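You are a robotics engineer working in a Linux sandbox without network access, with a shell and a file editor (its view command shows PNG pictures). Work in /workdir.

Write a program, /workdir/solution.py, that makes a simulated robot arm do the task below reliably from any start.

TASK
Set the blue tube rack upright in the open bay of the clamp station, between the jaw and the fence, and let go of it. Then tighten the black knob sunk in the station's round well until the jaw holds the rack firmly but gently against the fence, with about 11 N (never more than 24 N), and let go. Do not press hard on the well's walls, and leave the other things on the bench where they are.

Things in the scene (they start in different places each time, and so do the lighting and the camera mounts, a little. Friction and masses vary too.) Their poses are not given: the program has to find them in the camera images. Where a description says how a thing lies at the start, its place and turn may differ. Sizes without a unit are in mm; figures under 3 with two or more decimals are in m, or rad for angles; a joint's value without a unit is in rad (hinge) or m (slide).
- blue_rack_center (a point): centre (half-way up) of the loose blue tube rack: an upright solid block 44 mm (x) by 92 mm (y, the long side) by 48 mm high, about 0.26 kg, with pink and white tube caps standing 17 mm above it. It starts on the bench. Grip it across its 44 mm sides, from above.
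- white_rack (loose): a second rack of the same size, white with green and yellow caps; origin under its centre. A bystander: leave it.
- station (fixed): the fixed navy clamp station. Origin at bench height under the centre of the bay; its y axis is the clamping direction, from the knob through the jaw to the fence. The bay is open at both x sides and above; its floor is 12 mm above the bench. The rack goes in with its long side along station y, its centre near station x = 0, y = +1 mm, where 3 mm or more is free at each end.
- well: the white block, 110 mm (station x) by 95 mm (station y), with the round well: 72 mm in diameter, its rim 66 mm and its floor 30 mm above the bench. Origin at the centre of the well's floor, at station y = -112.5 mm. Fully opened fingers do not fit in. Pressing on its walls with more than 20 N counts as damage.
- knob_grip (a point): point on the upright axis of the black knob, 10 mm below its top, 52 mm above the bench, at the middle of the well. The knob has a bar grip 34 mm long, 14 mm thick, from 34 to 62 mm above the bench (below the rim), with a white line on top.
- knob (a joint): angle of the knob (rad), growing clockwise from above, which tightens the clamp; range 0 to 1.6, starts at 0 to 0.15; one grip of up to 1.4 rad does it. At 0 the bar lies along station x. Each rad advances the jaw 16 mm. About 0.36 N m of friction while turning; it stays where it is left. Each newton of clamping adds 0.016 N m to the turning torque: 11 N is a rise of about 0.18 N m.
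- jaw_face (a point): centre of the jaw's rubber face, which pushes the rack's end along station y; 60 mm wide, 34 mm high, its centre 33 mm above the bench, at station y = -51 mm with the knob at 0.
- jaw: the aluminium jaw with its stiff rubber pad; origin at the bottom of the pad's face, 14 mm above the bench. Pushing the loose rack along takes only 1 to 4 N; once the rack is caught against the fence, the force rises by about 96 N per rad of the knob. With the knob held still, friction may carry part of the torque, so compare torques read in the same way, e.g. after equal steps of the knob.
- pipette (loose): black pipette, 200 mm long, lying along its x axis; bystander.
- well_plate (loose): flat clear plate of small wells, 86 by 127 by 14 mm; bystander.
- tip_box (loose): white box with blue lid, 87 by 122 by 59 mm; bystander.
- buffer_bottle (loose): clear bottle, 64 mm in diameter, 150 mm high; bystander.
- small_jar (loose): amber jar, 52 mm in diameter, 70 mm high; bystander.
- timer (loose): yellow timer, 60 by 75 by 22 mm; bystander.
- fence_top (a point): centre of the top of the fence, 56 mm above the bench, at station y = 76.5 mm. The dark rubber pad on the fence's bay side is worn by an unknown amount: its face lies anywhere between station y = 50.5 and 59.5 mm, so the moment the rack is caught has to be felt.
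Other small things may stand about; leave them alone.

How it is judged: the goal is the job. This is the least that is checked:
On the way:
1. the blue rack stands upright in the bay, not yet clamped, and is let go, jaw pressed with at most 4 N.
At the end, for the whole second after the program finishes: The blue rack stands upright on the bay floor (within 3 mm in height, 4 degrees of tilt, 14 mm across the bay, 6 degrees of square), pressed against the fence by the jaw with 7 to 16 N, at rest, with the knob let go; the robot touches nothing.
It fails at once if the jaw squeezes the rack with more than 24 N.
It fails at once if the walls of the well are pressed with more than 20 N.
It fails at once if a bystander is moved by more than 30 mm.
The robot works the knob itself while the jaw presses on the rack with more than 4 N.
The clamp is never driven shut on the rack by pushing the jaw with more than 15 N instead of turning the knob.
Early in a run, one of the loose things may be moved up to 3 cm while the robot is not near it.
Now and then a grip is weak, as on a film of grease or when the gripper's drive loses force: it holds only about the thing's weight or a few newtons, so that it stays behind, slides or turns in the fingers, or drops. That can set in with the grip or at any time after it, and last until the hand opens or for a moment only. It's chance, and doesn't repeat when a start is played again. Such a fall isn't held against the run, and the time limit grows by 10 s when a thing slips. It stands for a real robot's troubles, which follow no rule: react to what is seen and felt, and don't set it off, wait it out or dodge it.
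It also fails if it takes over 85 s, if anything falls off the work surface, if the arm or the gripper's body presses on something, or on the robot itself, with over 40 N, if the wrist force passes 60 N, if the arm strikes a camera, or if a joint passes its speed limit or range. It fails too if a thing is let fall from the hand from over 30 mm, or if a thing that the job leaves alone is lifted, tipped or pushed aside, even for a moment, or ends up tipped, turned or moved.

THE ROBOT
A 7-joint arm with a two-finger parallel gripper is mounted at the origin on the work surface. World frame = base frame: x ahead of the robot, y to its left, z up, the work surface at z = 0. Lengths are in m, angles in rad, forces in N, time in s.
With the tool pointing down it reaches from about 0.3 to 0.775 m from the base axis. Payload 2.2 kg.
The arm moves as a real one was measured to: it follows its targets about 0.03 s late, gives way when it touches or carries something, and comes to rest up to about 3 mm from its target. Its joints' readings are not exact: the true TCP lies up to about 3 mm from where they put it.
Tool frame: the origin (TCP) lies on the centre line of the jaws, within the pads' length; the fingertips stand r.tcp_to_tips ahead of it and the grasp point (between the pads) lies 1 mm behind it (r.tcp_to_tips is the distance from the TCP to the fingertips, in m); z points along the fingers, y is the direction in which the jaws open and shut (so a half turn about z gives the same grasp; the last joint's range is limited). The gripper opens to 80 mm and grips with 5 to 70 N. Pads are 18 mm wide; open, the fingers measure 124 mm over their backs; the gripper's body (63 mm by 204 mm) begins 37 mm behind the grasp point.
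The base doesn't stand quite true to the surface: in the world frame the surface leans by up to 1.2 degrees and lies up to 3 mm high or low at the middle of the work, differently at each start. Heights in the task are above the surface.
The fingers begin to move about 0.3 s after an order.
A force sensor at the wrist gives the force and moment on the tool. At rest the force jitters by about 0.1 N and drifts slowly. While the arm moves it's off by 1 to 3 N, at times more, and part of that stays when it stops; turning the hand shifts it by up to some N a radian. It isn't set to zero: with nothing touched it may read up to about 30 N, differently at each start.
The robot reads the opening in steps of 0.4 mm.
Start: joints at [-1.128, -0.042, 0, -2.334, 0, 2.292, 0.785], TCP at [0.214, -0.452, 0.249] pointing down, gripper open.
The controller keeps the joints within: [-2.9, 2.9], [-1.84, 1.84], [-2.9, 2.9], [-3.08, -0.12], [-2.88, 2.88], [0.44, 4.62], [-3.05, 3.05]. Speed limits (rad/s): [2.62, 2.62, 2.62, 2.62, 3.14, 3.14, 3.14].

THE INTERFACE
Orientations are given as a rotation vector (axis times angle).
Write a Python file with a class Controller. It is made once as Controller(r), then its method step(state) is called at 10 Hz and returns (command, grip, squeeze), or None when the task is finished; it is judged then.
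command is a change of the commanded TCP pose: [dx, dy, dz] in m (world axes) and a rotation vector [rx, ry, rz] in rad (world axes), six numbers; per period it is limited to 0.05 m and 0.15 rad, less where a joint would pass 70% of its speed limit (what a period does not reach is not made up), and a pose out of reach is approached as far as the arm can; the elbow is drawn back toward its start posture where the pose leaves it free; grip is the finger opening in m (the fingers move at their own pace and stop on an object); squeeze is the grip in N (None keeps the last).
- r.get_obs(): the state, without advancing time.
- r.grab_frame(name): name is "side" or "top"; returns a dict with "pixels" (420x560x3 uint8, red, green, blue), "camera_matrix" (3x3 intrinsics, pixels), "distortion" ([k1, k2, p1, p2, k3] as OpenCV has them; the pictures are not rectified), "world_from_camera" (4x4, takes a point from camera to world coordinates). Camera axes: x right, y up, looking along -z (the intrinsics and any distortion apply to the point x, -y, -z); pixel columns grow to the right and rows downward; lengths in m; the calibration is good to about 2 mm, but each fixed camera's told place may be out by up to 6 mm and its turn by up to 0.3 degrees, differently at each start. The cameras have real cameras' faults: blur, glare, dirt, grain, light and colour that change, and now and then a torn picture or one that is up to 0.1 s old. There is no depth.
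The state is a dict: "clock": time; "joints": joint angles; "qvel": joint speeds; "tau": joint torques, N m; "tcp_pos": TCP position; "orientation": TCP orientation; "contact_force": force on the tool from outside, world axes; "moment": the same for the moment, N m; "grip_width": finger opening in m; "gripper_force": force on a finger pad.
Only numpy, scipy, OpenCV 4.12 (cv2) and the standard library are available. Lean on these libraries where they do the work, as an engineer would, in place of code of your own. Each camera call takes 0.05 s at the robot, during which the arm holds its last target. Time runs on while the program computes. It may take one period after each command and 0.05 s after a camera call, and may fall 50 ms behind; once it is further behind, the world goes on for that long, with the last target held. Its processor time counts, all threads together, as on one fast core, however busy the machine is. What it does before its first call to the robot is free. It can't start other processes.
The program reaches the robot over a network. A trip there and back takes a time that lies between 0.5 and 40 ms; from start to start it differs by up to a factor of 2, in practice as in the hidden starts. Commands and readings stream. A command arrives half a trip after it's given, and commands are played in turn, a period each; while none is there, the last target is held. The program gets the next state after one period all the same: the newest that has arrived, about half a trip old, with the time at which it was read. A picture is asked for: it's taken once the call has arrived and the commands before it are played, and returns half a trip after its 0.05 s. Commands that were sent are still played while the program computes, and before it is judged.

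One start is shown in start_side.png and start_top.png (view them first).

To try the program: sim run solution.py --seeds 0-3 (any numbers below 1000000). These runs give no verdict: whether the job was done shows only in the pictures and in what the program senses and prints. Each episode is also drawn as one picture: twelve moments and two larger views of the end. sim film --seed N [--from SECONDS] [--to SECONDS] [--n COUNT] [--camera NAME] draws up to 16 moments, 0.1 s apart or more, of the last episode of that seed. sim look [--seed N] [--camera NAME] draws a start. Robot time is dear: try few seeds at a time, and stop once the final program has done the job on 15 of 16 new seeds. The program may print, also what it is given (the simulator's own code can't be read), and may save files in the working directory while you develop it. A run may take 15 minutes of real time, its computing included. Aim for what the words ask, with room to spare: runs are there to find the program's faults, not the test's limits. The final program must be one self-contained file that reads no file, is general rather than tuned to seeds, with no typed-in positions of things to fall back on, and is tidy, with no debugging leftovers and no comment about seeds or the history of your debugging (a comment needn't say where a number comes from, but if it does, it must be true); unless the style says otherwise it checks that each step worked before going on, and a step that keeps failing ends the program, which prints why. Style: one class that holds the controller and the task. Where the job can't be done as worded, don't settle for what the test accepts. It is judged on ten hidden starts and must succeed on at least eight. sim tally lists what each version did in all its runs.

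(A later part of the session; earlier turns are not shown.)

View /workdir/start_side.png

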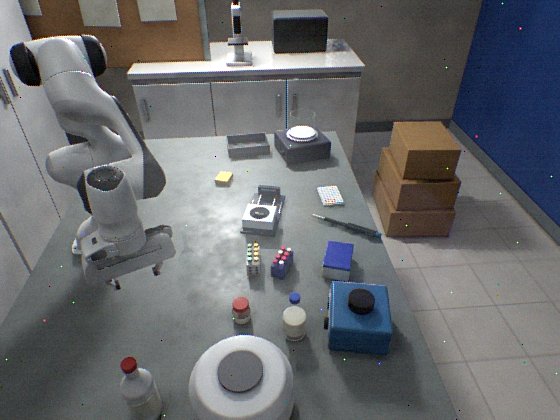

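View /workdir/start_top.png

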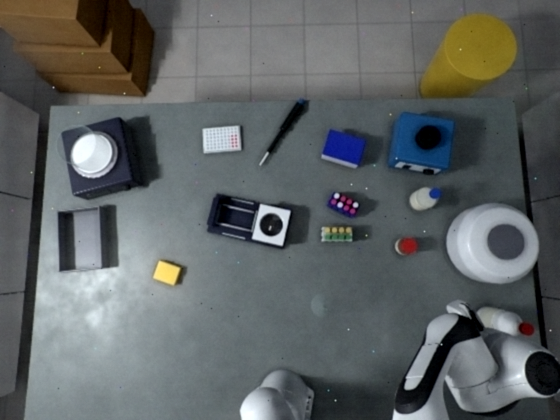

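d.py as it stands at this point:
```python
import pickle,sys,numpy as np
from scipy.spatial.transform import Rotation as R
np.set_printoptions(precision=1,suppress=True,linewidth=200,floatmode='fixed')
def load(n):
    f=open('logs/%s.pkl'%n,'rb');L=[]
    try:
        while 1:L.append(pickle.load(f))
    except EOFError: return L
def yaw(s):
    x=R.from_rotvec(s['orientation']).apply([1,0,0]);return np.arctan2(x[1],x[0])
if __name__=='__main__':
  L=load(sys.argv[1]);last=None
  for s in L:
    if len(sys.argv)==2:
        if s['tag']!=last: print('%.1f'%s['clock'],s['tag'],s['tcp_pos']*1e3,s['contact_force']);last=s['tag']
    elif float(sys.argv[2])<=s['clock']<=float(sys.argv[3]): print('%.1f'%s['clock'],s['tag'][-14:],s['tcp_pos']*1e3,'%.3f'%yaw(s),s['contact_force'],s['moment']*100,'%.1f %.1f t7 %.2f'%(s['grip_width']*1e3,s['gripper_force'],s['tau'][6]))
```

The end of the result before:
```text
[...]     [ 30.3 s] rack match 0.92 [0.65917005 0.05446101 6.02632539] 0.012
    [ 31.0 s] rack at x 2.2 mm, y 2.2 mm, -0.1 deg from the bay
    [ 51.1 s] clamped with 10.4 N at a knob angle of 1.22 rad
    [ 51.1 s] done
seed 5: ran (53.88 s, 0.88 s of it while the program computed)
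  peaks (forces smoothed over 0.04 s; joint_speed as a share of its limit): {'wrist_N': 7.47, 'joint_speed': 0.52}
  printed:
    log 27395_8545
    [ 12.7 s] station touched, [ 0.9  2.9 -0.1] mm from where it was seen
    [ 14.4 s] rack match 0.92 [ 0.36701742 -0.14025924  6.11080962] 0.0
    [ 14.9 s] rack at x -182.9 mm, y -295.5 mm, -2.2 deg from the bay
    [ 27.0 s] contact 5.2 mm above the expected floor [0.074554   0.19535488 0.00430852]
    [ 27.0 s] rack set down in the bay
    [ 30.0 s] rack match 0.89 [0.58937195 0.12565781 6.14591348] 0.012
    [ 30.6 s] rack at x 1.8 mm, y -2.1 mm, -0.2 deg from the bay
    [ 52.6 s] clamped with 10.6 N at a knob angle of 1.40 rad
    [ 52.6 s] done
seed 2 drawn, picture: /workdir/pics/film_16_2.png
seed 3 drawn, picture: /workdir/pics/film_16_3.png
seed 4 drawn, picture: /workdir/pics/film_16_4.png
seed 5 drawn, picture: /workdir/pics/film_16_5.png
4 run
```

```bash
cd /workdir; cat > k.py <<'E'
import sys,cv2,numpy as np
from d import *
W,H=620,260;ims=[]
for n in sys.argv[1:]:
    L=load(n);K=[s for s in L if 'turn_knob' in s['tag']]
    im=np.full((H,W,3),255,np.uint8)
    for t in np.arange(.3,.7,.05): cv2.line(im,(0,int(H-(t-.25)*600)),(W,int(H-(t-.25)*600)),(220,220,220))
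    for a in np.arange(0,1.5,.1): cv2.line(im,(int(a*400),0),(int(a*400),H),(220,220,220) if round(a*10)%5 else (150,150,150))
    if K:
      i0=[i for i,s in enumerate(L) if s['tag']=='tighten/wait'][:5];z=np.mean([L[i]['moment'][2] for i in i0]);y0=yaw(L[i0[0]])+.075
      for s in K:
        a=(y0-yaw(s)+np.pi)%(2*np.pi)-np.pi
        cv2.circle(im,(int(a*400),int(H-(s['moment'][2]-z-.25)*600)),2,(255,0,0),-1)
        cv2.circle(im,(int(a*400),int(H-(s['tau'][6]-.1-.25)*600)),1,(0,0,255),-1)
    cv2.putText(im,n,(5,15),0,.5,(0,0,0));ims.append(im)
while len(ims)%3: ims.append(im*0)
cv2.imwrite('pics/k.png',np.vstack([np.hstack(ims[i:i+3]) for i in range(0,len(ims),3)]))
E
python3 k.py 27395_8544 27395_8543 27395_8547 27395_8545 27241_6705;  python3 d.py 27395_8545 17 28
```

View /workdir/pics/k.png

View /workdir/pics/film_16_5.png

```text
17.0 ick/move/nudge [ 367.1 -137.9  137.5] 1.397 [ 1.4 -7.0 -0.2] [-45.0  -5.8  29.9] 64.0 0.0 t7 -0.16
17.1 ick/move/nudge [ 367.3 -137.9  120.6] 1.397 [ 1.3 -7.9 -1.3] [-47.6  -4.7  29.8] 64.0 0.0 t7 -0.10
17.2 ick/move/nudge [ 367.2 -137.9  108.2] 1.397 [ 1.6 -7.8 -1.5] [-47.0  -3.9  30.0] 64.0 0.0 t7 -0.10
17.3 ick/move/nudge [ 367.2 -137.8  101.4] 1.397 [ 1.2 -7.6 -1.0] [-46.2  -3.9  30.3] 64.0 0.0 t7 -0.10
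17.4 ick/move/nudge [ 367.5 -137.9   99.2] 1.397 [ 1.2 -7.6 -1.3] [-46.7  -4.1  29.9] 64.0 0.0 t7 -0.11
17.5 ick/move/nudge [ 367.6 -138.0   98.9] 1.397 [ 1.2 -7.7 -0.8] [-50.9  -5.3  31.8] 64.0 0.0 t7 -0.14
17.6 ick/move/nudge [ 367.3 -138.0   96.6] 1.397 [ 0.8 -7.8 -0.5] [-48.4  -6.8  29.9] 64.0 0.0 t7 -0.13
17.7 ick/move/nudge [ 367.1 -137.9   91.8] 1.397 [ 1.3 -7.4 -1.4] [-48.9  -5.2  30.1] 64.0 0.0 t7 -0.13
17.8 ick/move/nudge [ 367.3 -137.9   87.6] 1.397 [ 1.1 -7.5 -1.7] [-45.2  -5.2  30.8] 64.0 0.0 t7 -0.13
17.9 ick/move/nudge [ 367.6 -137.9   85.9] 1.397 [ 1.2 -8.1 -1.3] [-47.1  -6.7  30.8] 64.0 0.0 t7 -0.14
18.0 ick/move/nudge [ 367.6 -138.0   85.6] 1.397 [ 1.1 -7.7 -0.8] [-48.8  -5.6  30.2] 64.0 0.0 t7 -0.13
18.1 ick/move/nudge [ 367.7 -138.0   85.6] 1.396 [ 1.2 -7.7 -1.2] [-48.2  -4.5  30.3] 64.0 0.0 t7 -0.12
18.2 ick/move/nudge [ 367.7 -137.9   85.6] 1.396 [ 0.8 -7.7 -1.0] [-49.0  -4.5  31.8] 64.0 0.0 t7 -0.09
18.3 ick/move/nudge [ 367.8 -137.8   85.5] 1.396 [ 1.0 -7.6 -0.9] [-47.4  -4.0  30.9] 64.0 0.0 t7 -0.11
18.4 ick/move/nudge [ 367.5 -137.8   84.0] 1.396 [ 1.5 -7.6 -0.4] [-48.3  -5.8  29.8] 64.0 0.0 t7 -0.14
18.5 ick/move/nudge [ 367.1 -137.9   80.1] 1.397 [ 1.4 -8.0 -1.1] [-47.9  -5.4  30.3] 64.0 0.0 t7 -0.14
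18.6 ick/move/nudge [ 367.1 -137.9   74.6] 1.397 [ 0.6 -7.5 -0.9] [-49.0  -5.4  31.5] 64.0 0.0 t7 -0.14
18.7 ick/move/nudge [ 367.2 -137.9   68.2] 1.397 [ 1.3 -7.9 -0.7] [-46.5  -4.7  29.4] 64.0 0.0 t7 -0.13
18.8 ick/move/nudge [ 367.3 -137.9   62.0] 1.397 [ 1.0 -7.5 -1.0] [-48.2  -5.4  29.6] 64.0 0.0 t7 -0.12
18.9 ick/move/nudge [ 367.3 -138.0   56.2] 1.397 [ 1.2 -7.4 -1.0] [-50.2  -5.7  30.5] 64.0 0.0 t7 -0.13
19.0 ick/move/nudge [ 367.3 -138.0   50.3] 1.397 [ 1.2 -7.3 -0.9] [-47.7  -5.4  30.8] 64.0 0.0 t7 -0.13
19.1 ick/move/nudge [ 367.3 -138.0   44.5] 1.397 [ 1.1 -7.4 -1.3] [-48.1  -4.4  30.8] 64.0 0.0 t7 -0.12
19.2 ick/move/nudge [ 367.5 -138.1   40.3] 1.397 [ 1.5 -7.6 -1.1] [-47.3  -5.4  29.3] 64.0 0.0 t7 -0.12
19.3 ick/move/nudge [ 367.6 -138.1   38.2] 1.397 [ 1.1 -7.7 -1.2] [-46.3  -6.4  31.0] 64.0 0.0 t7 -0.14
19.4 ick/move/nudge [ 367.7 -138.1   37.7] 1.396 [ 1.2 -7.6 -1.0] [-47.3  -6.8  30.4] 64.0 0.0 t7 -0.11
19.5 ick/move/nudge [ 367.8 -138.0   37.7] 1.396 [ 1.4 -7.7 -0.9] [-48.8  -5.2  30.3] 64.0 0.0 t7 -0.05
19.6 r_fingers/wait [ 367.8 -138.0   37.7] 1.397 [ 1.4 -7.7 -0.9] [-47.2  -4.7  31.0] 64.0 0.0 t7 0.06
19.7 r_fingers/wait [ 367.8 -138.2   37.6] 1.398 [ 1.1 -7.6 -0.6] [-48.2  -4.2  30.5] 64.0 0.0 t7 0.14
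19.8 r_fingers/wait [ 367.7 -138.3   37.6] 1.398 [ 1.2 -7.8 -1.0] [-47.1  -6.8  31.1] 64.0 0.0 t7 0.13
19.9 r_fingers/wait [ 367.8 -138.2   37.6] 1.398 [ 1.3 -7.8 -0.8] [-48.6  -5.1  32.2] 64.0 0.0 t7 0.14
20.0 r_fingers/wait [ 367.8 -138.2   37.6] 1.398 [ 1.3 -7.7 -0.9] [-49.2  -5.7  31.3] 60.0 0.0 t7 0.13
20.1 r_fingers/wait [ 367.8 -138.2   37.6] 1.398 [ 1.3 -7.6 -0.8] [-47.5  -6.5  30.9] 50.6 0.0 t7 0.13
20.2 r_fingers/wait [ 367.9 -138.3   37.6] 1.398 [ 1.5 -7.9 -2.2] [-47.8  -8.5  29.1] 43.8 50.0 t7 0.13
20.3 ace/move/nudge [ 367.9 -138.3   37.6] 1.398 [ 0.4 -7.4  1.1] [-42.0  12.8  32.3] 43.8 50.0 t7 0.13
20.4 ace/move/nudge [ 368.0 -138.3   37.7] 1.398 [ 1.0 -7.7 -3.7] [-46.0  -1.4  29.8] 43.8 50.0 t7 0.15
20.5 ace/move/nudge [ 368.8 -138.2   39.9] 1.398 [ 1.2 -7.9 -4.4] [-48.6  -3.8  29.5] 43.8 50.0 t7 0.14
20.6 ace/move/nudge [ 369.6 -138.1   48.1] 1.398 [ 1.4 -7.1 -4.5] [-44.5  -9.1  30.3] 43.8 50.0 t7 0.14
20.7 ace/move/nudge [ 369.6 -138.8   60.7] 1.398 [ 1.1 -8.5 -4.4] [-48.5  -5.9  31.9] 43.8 50.0 t7 0.15
20.8 ace/move/nudge [ 369.4 -138.9   74.8] 1.398 [ 1.1 -7.7 -3.2] [-48.4  -4.5  30.1] 43.8 50.0 t7 0.14
20.9 ace/move/nudge [ 369.4 -138.3   88.0] 1.398 [ 1.7 -7.5 -3.1] [-44.8  -7.0  29.4] 43.8 50.0 t7 0.13
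21.0 ace/move/nudge [ 369.3 -138.2  100.6] 1.398 [ 1.1 -7.8 -2.9] [-47.4  -6.0  30.7] 43.8 50.0 t7 0.13
21.1 ace/move/nudge [ 369.4 -138.0  112.9] 1.398 [ 1.8 -8.1 -2.6] [-47.7  -6.8  30.9] 43.8 50.0 t7 0.13
21.2 ace/move/nudge [ 369.1 -137.7  122.0] 1.398 [ 1.8 -7.4 -2.5] [-45.1  -7.6  30.1] 43.8 50.0 t7 0.13
21.3 ace/move/nudge [ 368.5 -138.2  126.5] 1.398 [ 1.6 -7.2 -2.5] [-46.2  -5.1  30.4] 43.8 50.0 t7 0.12
21.4 ace/move/nudge [ 368.9 -137.3  127.6] 1.398 [ 1.0 -9.0 -3.5] [-60.4  -1.5  29.0] 43.8 50.0 t7 0.19
21.5 ace/move/nudge [ 372.9 -130.8  127.9] 1.400 [-0.4 -8.7 -3.4] [-60.9   9.0  30.1] 43.8 50.0 t7 0.20
21.6 ace/move/nudge [ 382.9 -118.5  128.2] 1.404 [ 0.3 -8.6 -3.2] [-57.9   4.3  30.7] 43.8 50.0 t7 0.19
21.7 ace/move/nudge [ 397.0 -101.4  128.1] 1.407 [ 0.5 -8.4 -3.2] [-57.8   2.9  30.9] 43.8 50.0 t7 0.15
21.8 ace/move/nudge [413.8 -80.9 127.9] 1.410 [ 2.7 -7.1 -3.0] [-44.6  -6.0  29.7] 43.8 50.0 t7 0.11
21.9 ace/move/nudge [429.8 -60.8 127.8] 1.412 [ 1.6 -7.6 -2.8] [-43.7  -5.7  29.9] 43.8 50.0 t7 0.11
22.0 ace/move/nudge [445.3 -42.1 127.8] 1.414 [ 0.6 -8.4 -2.6] [-49.6  -3.3  30.3] 43.8 50.0 t7 0.17
22.1 ace/move/nudge [460.9 -23.3 127.8] 1.416 [ 1.0 -7.0 -3.7] [-47.7  -3.0  30.0] 43.8 50.0 t7 0.13
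22.2 ace/move/nudge [476.7  -3.8 127.7] 1.419 [ 1.7 -7.2 -3.0] [-47.1  -4.5  29.8] 43.8 50.0 t7 0.14
22.3 ace/move/nudge [492.4  15.4 127.6] 1.422 [ 0.6 -7.0 -3.3] [-47.8  -3.6  31.3] 43.8 50.0 t7 0.13
22.4 ace/move/nudge [508.0  34.3 127.6] 1.424 [ 0.9 -7.3 -2.9] [-49.7  -5.2  30.2] 43.8 50.0 t7 0.13
22.5 ace/move/nudge [523.7  53.4 127.5] 1.427 [ 1.0 -9.0 -3.6] [-49.3  -3.3  28.8] 43.8 50.0 t7 0.14
22.6 ace/move/nudge [539.4  72.6 127.5] 1.430 [ 0.8 -8.0 -3.1] [-49.1  -6.2  29.0] 43.8 50.0 t7 0.14
22.7 ace/move/nudge [555.1  91.7 127.4] 1.432 [ 1.0 -7.3 -3.0] [-49.3  -2.8  30.8] 43.8 50.0 t7 0.14
22.8 ace/move/nudge [569.9 109.8 127.2] 1.435 [ 1.2 -7.4 -3.5] [-34.9 -12.5  31.9] 43.8 50.0 t7 0.10
22.9 ace/move/nudge [580.4 123.0 126.7] 1.436 [ 1.5 -6.1 -3.7] [-32.9 -13.3  28.4] 43.8 50.0 t7 0.10
23.0 bay/move/nudge [586.6 129.3 126.7] 1.436 [ 1.9 -7.0 -3.4] [-37.4 -13.1  30.9] 43.8 50.0 t7 0.10
23.1 bay/move/nudge [589.0 130.9 126.6] 1.437 [ 1.6 -6.9 -3.2] [-39.0 -14.7  32.2] 43.8 50.0 t7 0.12
23.2 bay/move/nudge [588.5 129.7 125.2] 1.436 [ 0.7 -7.9 -3.0] [-48.4  -6.4  30.6] 43.8 50.0 t7 0.00
23.3 bay/move/nudge [588.2 129.1 122.3] 1.435 [ 0.9 -7.5 -2.8] [-47.8  -4.6  29.7] 43.8 50.0 t7 -0.04
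23.4 bay/move/nudge [588.2 129.5 117.4] 1.436 [ 1.7 -7.7 -3.3] [-43.9  -5.5  30.2] 43.8 50.0 t7 -0.02
23.5 bay/move/nudge [588.0 129.7 111.6] 1.435 [ 0.9 -7.0 -4.0] [-44.8  -4.2  30.6] 43.8 50.0 t7 -0.09
23.6 bay/move/nudge [588.1 129.4 107.8] 1.435 [ 0.5 -7.8 -3.9] [-46.3  -5.6  30.0] 43.8 50.0 t7 -0.14
23.7 bay/move/nudge [588.1 129.4 106.4] 1.435 [ 0.8 -7.6 -3.7] [-46.3  -5.4  29.1] 43.8 50.0 t7 -0.13
23.8 bay/move/nudge [588.1 129.5 106.1] 1.435 [ 1.3 -7.4 -3.5] [-45.9  -5.9  31.4] 43.8 50.0 t7 -0.14
23.9 bay/move/nudge [588.1 129.6 106.1] 1.435 [ 1.2 -7.7 -3.3] [-46.1  -6.3  30.0] 43.8 50.0 t7 -0.14
24.0 _into_bay/trim [588.1 129.5 106.1] 1.435 [ 0.9 -7.6 -3.6] [-46.6  -5.2  28.5] 43.8 50.0 t7 -0.14
24.1 _into_bay/trim [588.2 129.7 106.1] 1.435 [ 0.8 -8.1 -3.5] [-48.5  -3.1  29.1] 43.8 50.0 t7 -0.13
24.2 _bay/trim/wait [588.5 130.5 106.3] 1.436 [ 1.0 -7.6 -3.6] [-45.5  -5.9  32.1] 43.8 50.0 t7 -0.13
24.3 _bay/trim/wait [588.8 131.2 106.7] 1.436 [ 1.2 -7.5 -3.1] [-43.1  -5.1  30.2] 43.8 50.0 t7 -0.12
24.4 bay/feel/nudge [588.8 131.1 106.7] 1.436 [ 1.2 -7.4 -3.4] [-44.5  -4.9  31.4] 43.8 50.0 t7 -0.13
24.5 bay/feel/nudge [588.8 130.8 106.4] 1.436 [ 1.1 -7.9 -3.0] [-46.4  -9.0  29.9] 43.8 50.0 t7 -0.14
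24.6 bay/feel/nudge [588.5 130.8 104.2] 1.436 [ 1.3 -7.5 -3.5] [-45.7  -4.8  31.7] 43.8 50.0 t7 -0.13
24.7 bay/feel/nudge [588.4 131.0 100.7] 1.436 [ 1.3 -7.5 -3.6] [-44.0  -4.3  30.3] 43.8 50.0 t7 -0.14
24.8 bay/feel/nudge [588.4 130.9  97.9] 1.436 [ 1.1 -7.7 -3.6] [-46.1  -5.2  30.4] 43.8 50.0 t7 -0.14
24.9 bay/feel/nudge [588.3 130.8  95.9] 1.436 [ 0.9 -7.6 -3.3] [-45.9  -4.4  30.1] 43.8 50.0 t7 -0.14
25.0 bay/feel/nudge [588.2 130.8  93.6] 1.436 [ 1.2 -7.6 -3.1] [-44.9  -4.9  30.9] 43.8 50.0 t7 -0.13
25.1 bay/feel/nudge [588.2 130.9  90.8] 1.436 [ 1.0 -7.9 -2.9] [-45.6  -5.5  31.1] 43.8 50.0 t7 -0.13
25.2 bay/feel/nudge [588.2 130.8  88.2] 1.436 [ 1.4 -7.8 -3.5] [-45.2  -5.3  30.4] 43.8 50.0 t7 -0.13
25.3 bay/feel/nudge [588.3 130.8  85.8] 1.436 [ 1.5 -7.5 -3.0] [-46.0  -5.4  29.9] 43.8 50.0 t7 -0.14
25.4 bay/feel/nudge [588.2 130.8  83.4] 1.436 [ 1.4 -7.7 -3.2] [-46.4  -4.3  30.5] 43.8 50.0 t7 -0.12
25.5 bay/feel/nudge [588.2 130.8  80.9] 1.436 [ 1.0 -7.5 -3.4] [-43.4  -4.6  30.3] 43.8 50.0 t7 -0.14
25.6 bay/feel/nudge [588.2 130.8  78.3] 1.436 [ 1.3 -7.5 -3.6] [-45.9  -5.7  31.5] 43.8 50.0 t7 -0.13
25.7 bay/feel/nudge [588.2 130.8  75.9] 1.436 [ 1.3 -7.6 -3.1] [-46.5  -3.9  30.6] 43.8 50.0 t7 -0.13
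25.8 bay/feel/nudge [588.2 130.8  73.4] 1.436 [ 1.0 -7.7 -3.5] [-45.4  -5.3  30.1] 43.8 50.0 t7 -0.13
25.9 bay/feel/nudge [588.2 130.8  70.9] 1.436 [ 0.8 -7.5 -3.5] [-46.3  -5.7  30.4] 43.8 50.0 t7 -0.14
26.0 bay/feel/nudge [588.2 130.8  68.4] 1.436 [ 1.0 -7.5 -2.9] [-45.4  -5.0  30.3] 43.8 50.0 t7 -0.14
26.1 bay/feel/nudge [588.2 130.8  65.9] 1.436 [ 1.3 -7.2 -3.0] [-45.7  -4.6  29.2] 43.8 50.0 t7 -0.13
26.2 bay/feel/nudge [588.2 130.8  63.4] 1.436 [ 1.4 -7.4 -3.4] [-46.1  -5.3  28.3] 43.8 50.0 t7 -0.13
26.3 bay/feel/nudge [588.2 130.9  60.9] 1.436 [ 1.4 -7.6 -3.3] [-46.8  -4.9  30.5] 43.8 50.0 t7 -0.14
26.4 bay/feel/nudge [588.2 130.9  58.4] 1.436 [ 1.1 -7.6 -3.7] [-45.7  -4.8  28.4] 43.8 50.0 t7 -0.14
26.5 bay/feel/nudge [588.2 130.9  55.9] 1.436 [ 1.3 -7.5 -3.4] [-45.1  -4.7  30.8] 43.8 50.0 t7 -0.14
26.6 bay/feel/nudge [588.6 130.9  54.3] 1.436 [ 1.5 -7.5 -2.6] [-45.9  -9.9  32.2] 43.8 50.0 t7 -0.13
26.7 l/unload/nudge [589.0 131.0  54.1] 1.436 [-0.4 -8.0  4.6] [-48.7  48.5  30.8] 43.8 50.0 t7 -0.12
26.8 el/unload/wait [589.2 131.0  54.2] 1.436 [ 0.5 -7.9  0.0] [-43.7  15.8  30.7] 43.8 50.0 t7 -0.12
26.9 el/unload/wait [589.3 131.1  54.3] 1.436 [ 1.1 -7.5 -2.2] [-42.2  -0.2  29.9] 43.8 50.0 t7 -0.13
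27.0 r_fingers/wait [589.3 131.1  54.2] 1.436 [ 1.0 -7.7 -2.1] [-41.8  -2.2  29.1] 43.8 50.0 t7 -0.12
27.1 r_fingers/wait [589.3 131.1  54.2] 1.436 [ 1.3 -7.7 -2.2] [-42.0  -0.4  31.7] 43.8 50.0 t7 -0.14
27.2 r_fingers/wait [589.3 131.1  54.2] 1.436 [ 1.0 -7.7 -2.2] [-43.8  -0.2  30.1] 43.8 50.0 t7 -0.13
27.3 r_fingers/wait [589.3 131.1  54.2] 1.436 [ 0.9 -7.5 -2.2] [-44.2   1.7  29.8] 43.8 50.0 t7 -0.12
27.4 r_fingers/wait [589.5 131.1  54.4] 1.436 [ 1.3 -7.6 -1.4] [-46.4  -4.9  28.2] 47.8 0.0 t7 -0.12
27.5 r_fingers/wait [590.0 131.2  54.7] 1.436 [ 1.3 -7.4 -1.0] [-45.6  -5.0  29.9] 56.9 0.0 t7 -0.14
27.6 r_fingers/wait [590.0 131.2  54.7] 1.436 [ 0.9 -7.6 -0.9] [-47.3  -3.4  29.5] 63.2 0.0 t7 -0.13
27.7 r_fingers/wait [590.0 131.2  54.7] 1.436 [ 1.0 -7.7 -1.1] [-47.2  -6.2  29.3] 64.0 0.0 t7 -0.14
27.8 ack/move/nudge [589.9 131.2  54.7] 1.436 [ 0.8 -7.4 -1.1] [-47.0  -4.3  29.6] 64.0 0.0 t7 -0.14
27.9 ack/move/nudge [590.2 131.2  55.4] 1.436 [ 1.1 -7.3 -2.0] [-46.9  -2.2  29.4] 64.0 0.0 t7 -0.14
```

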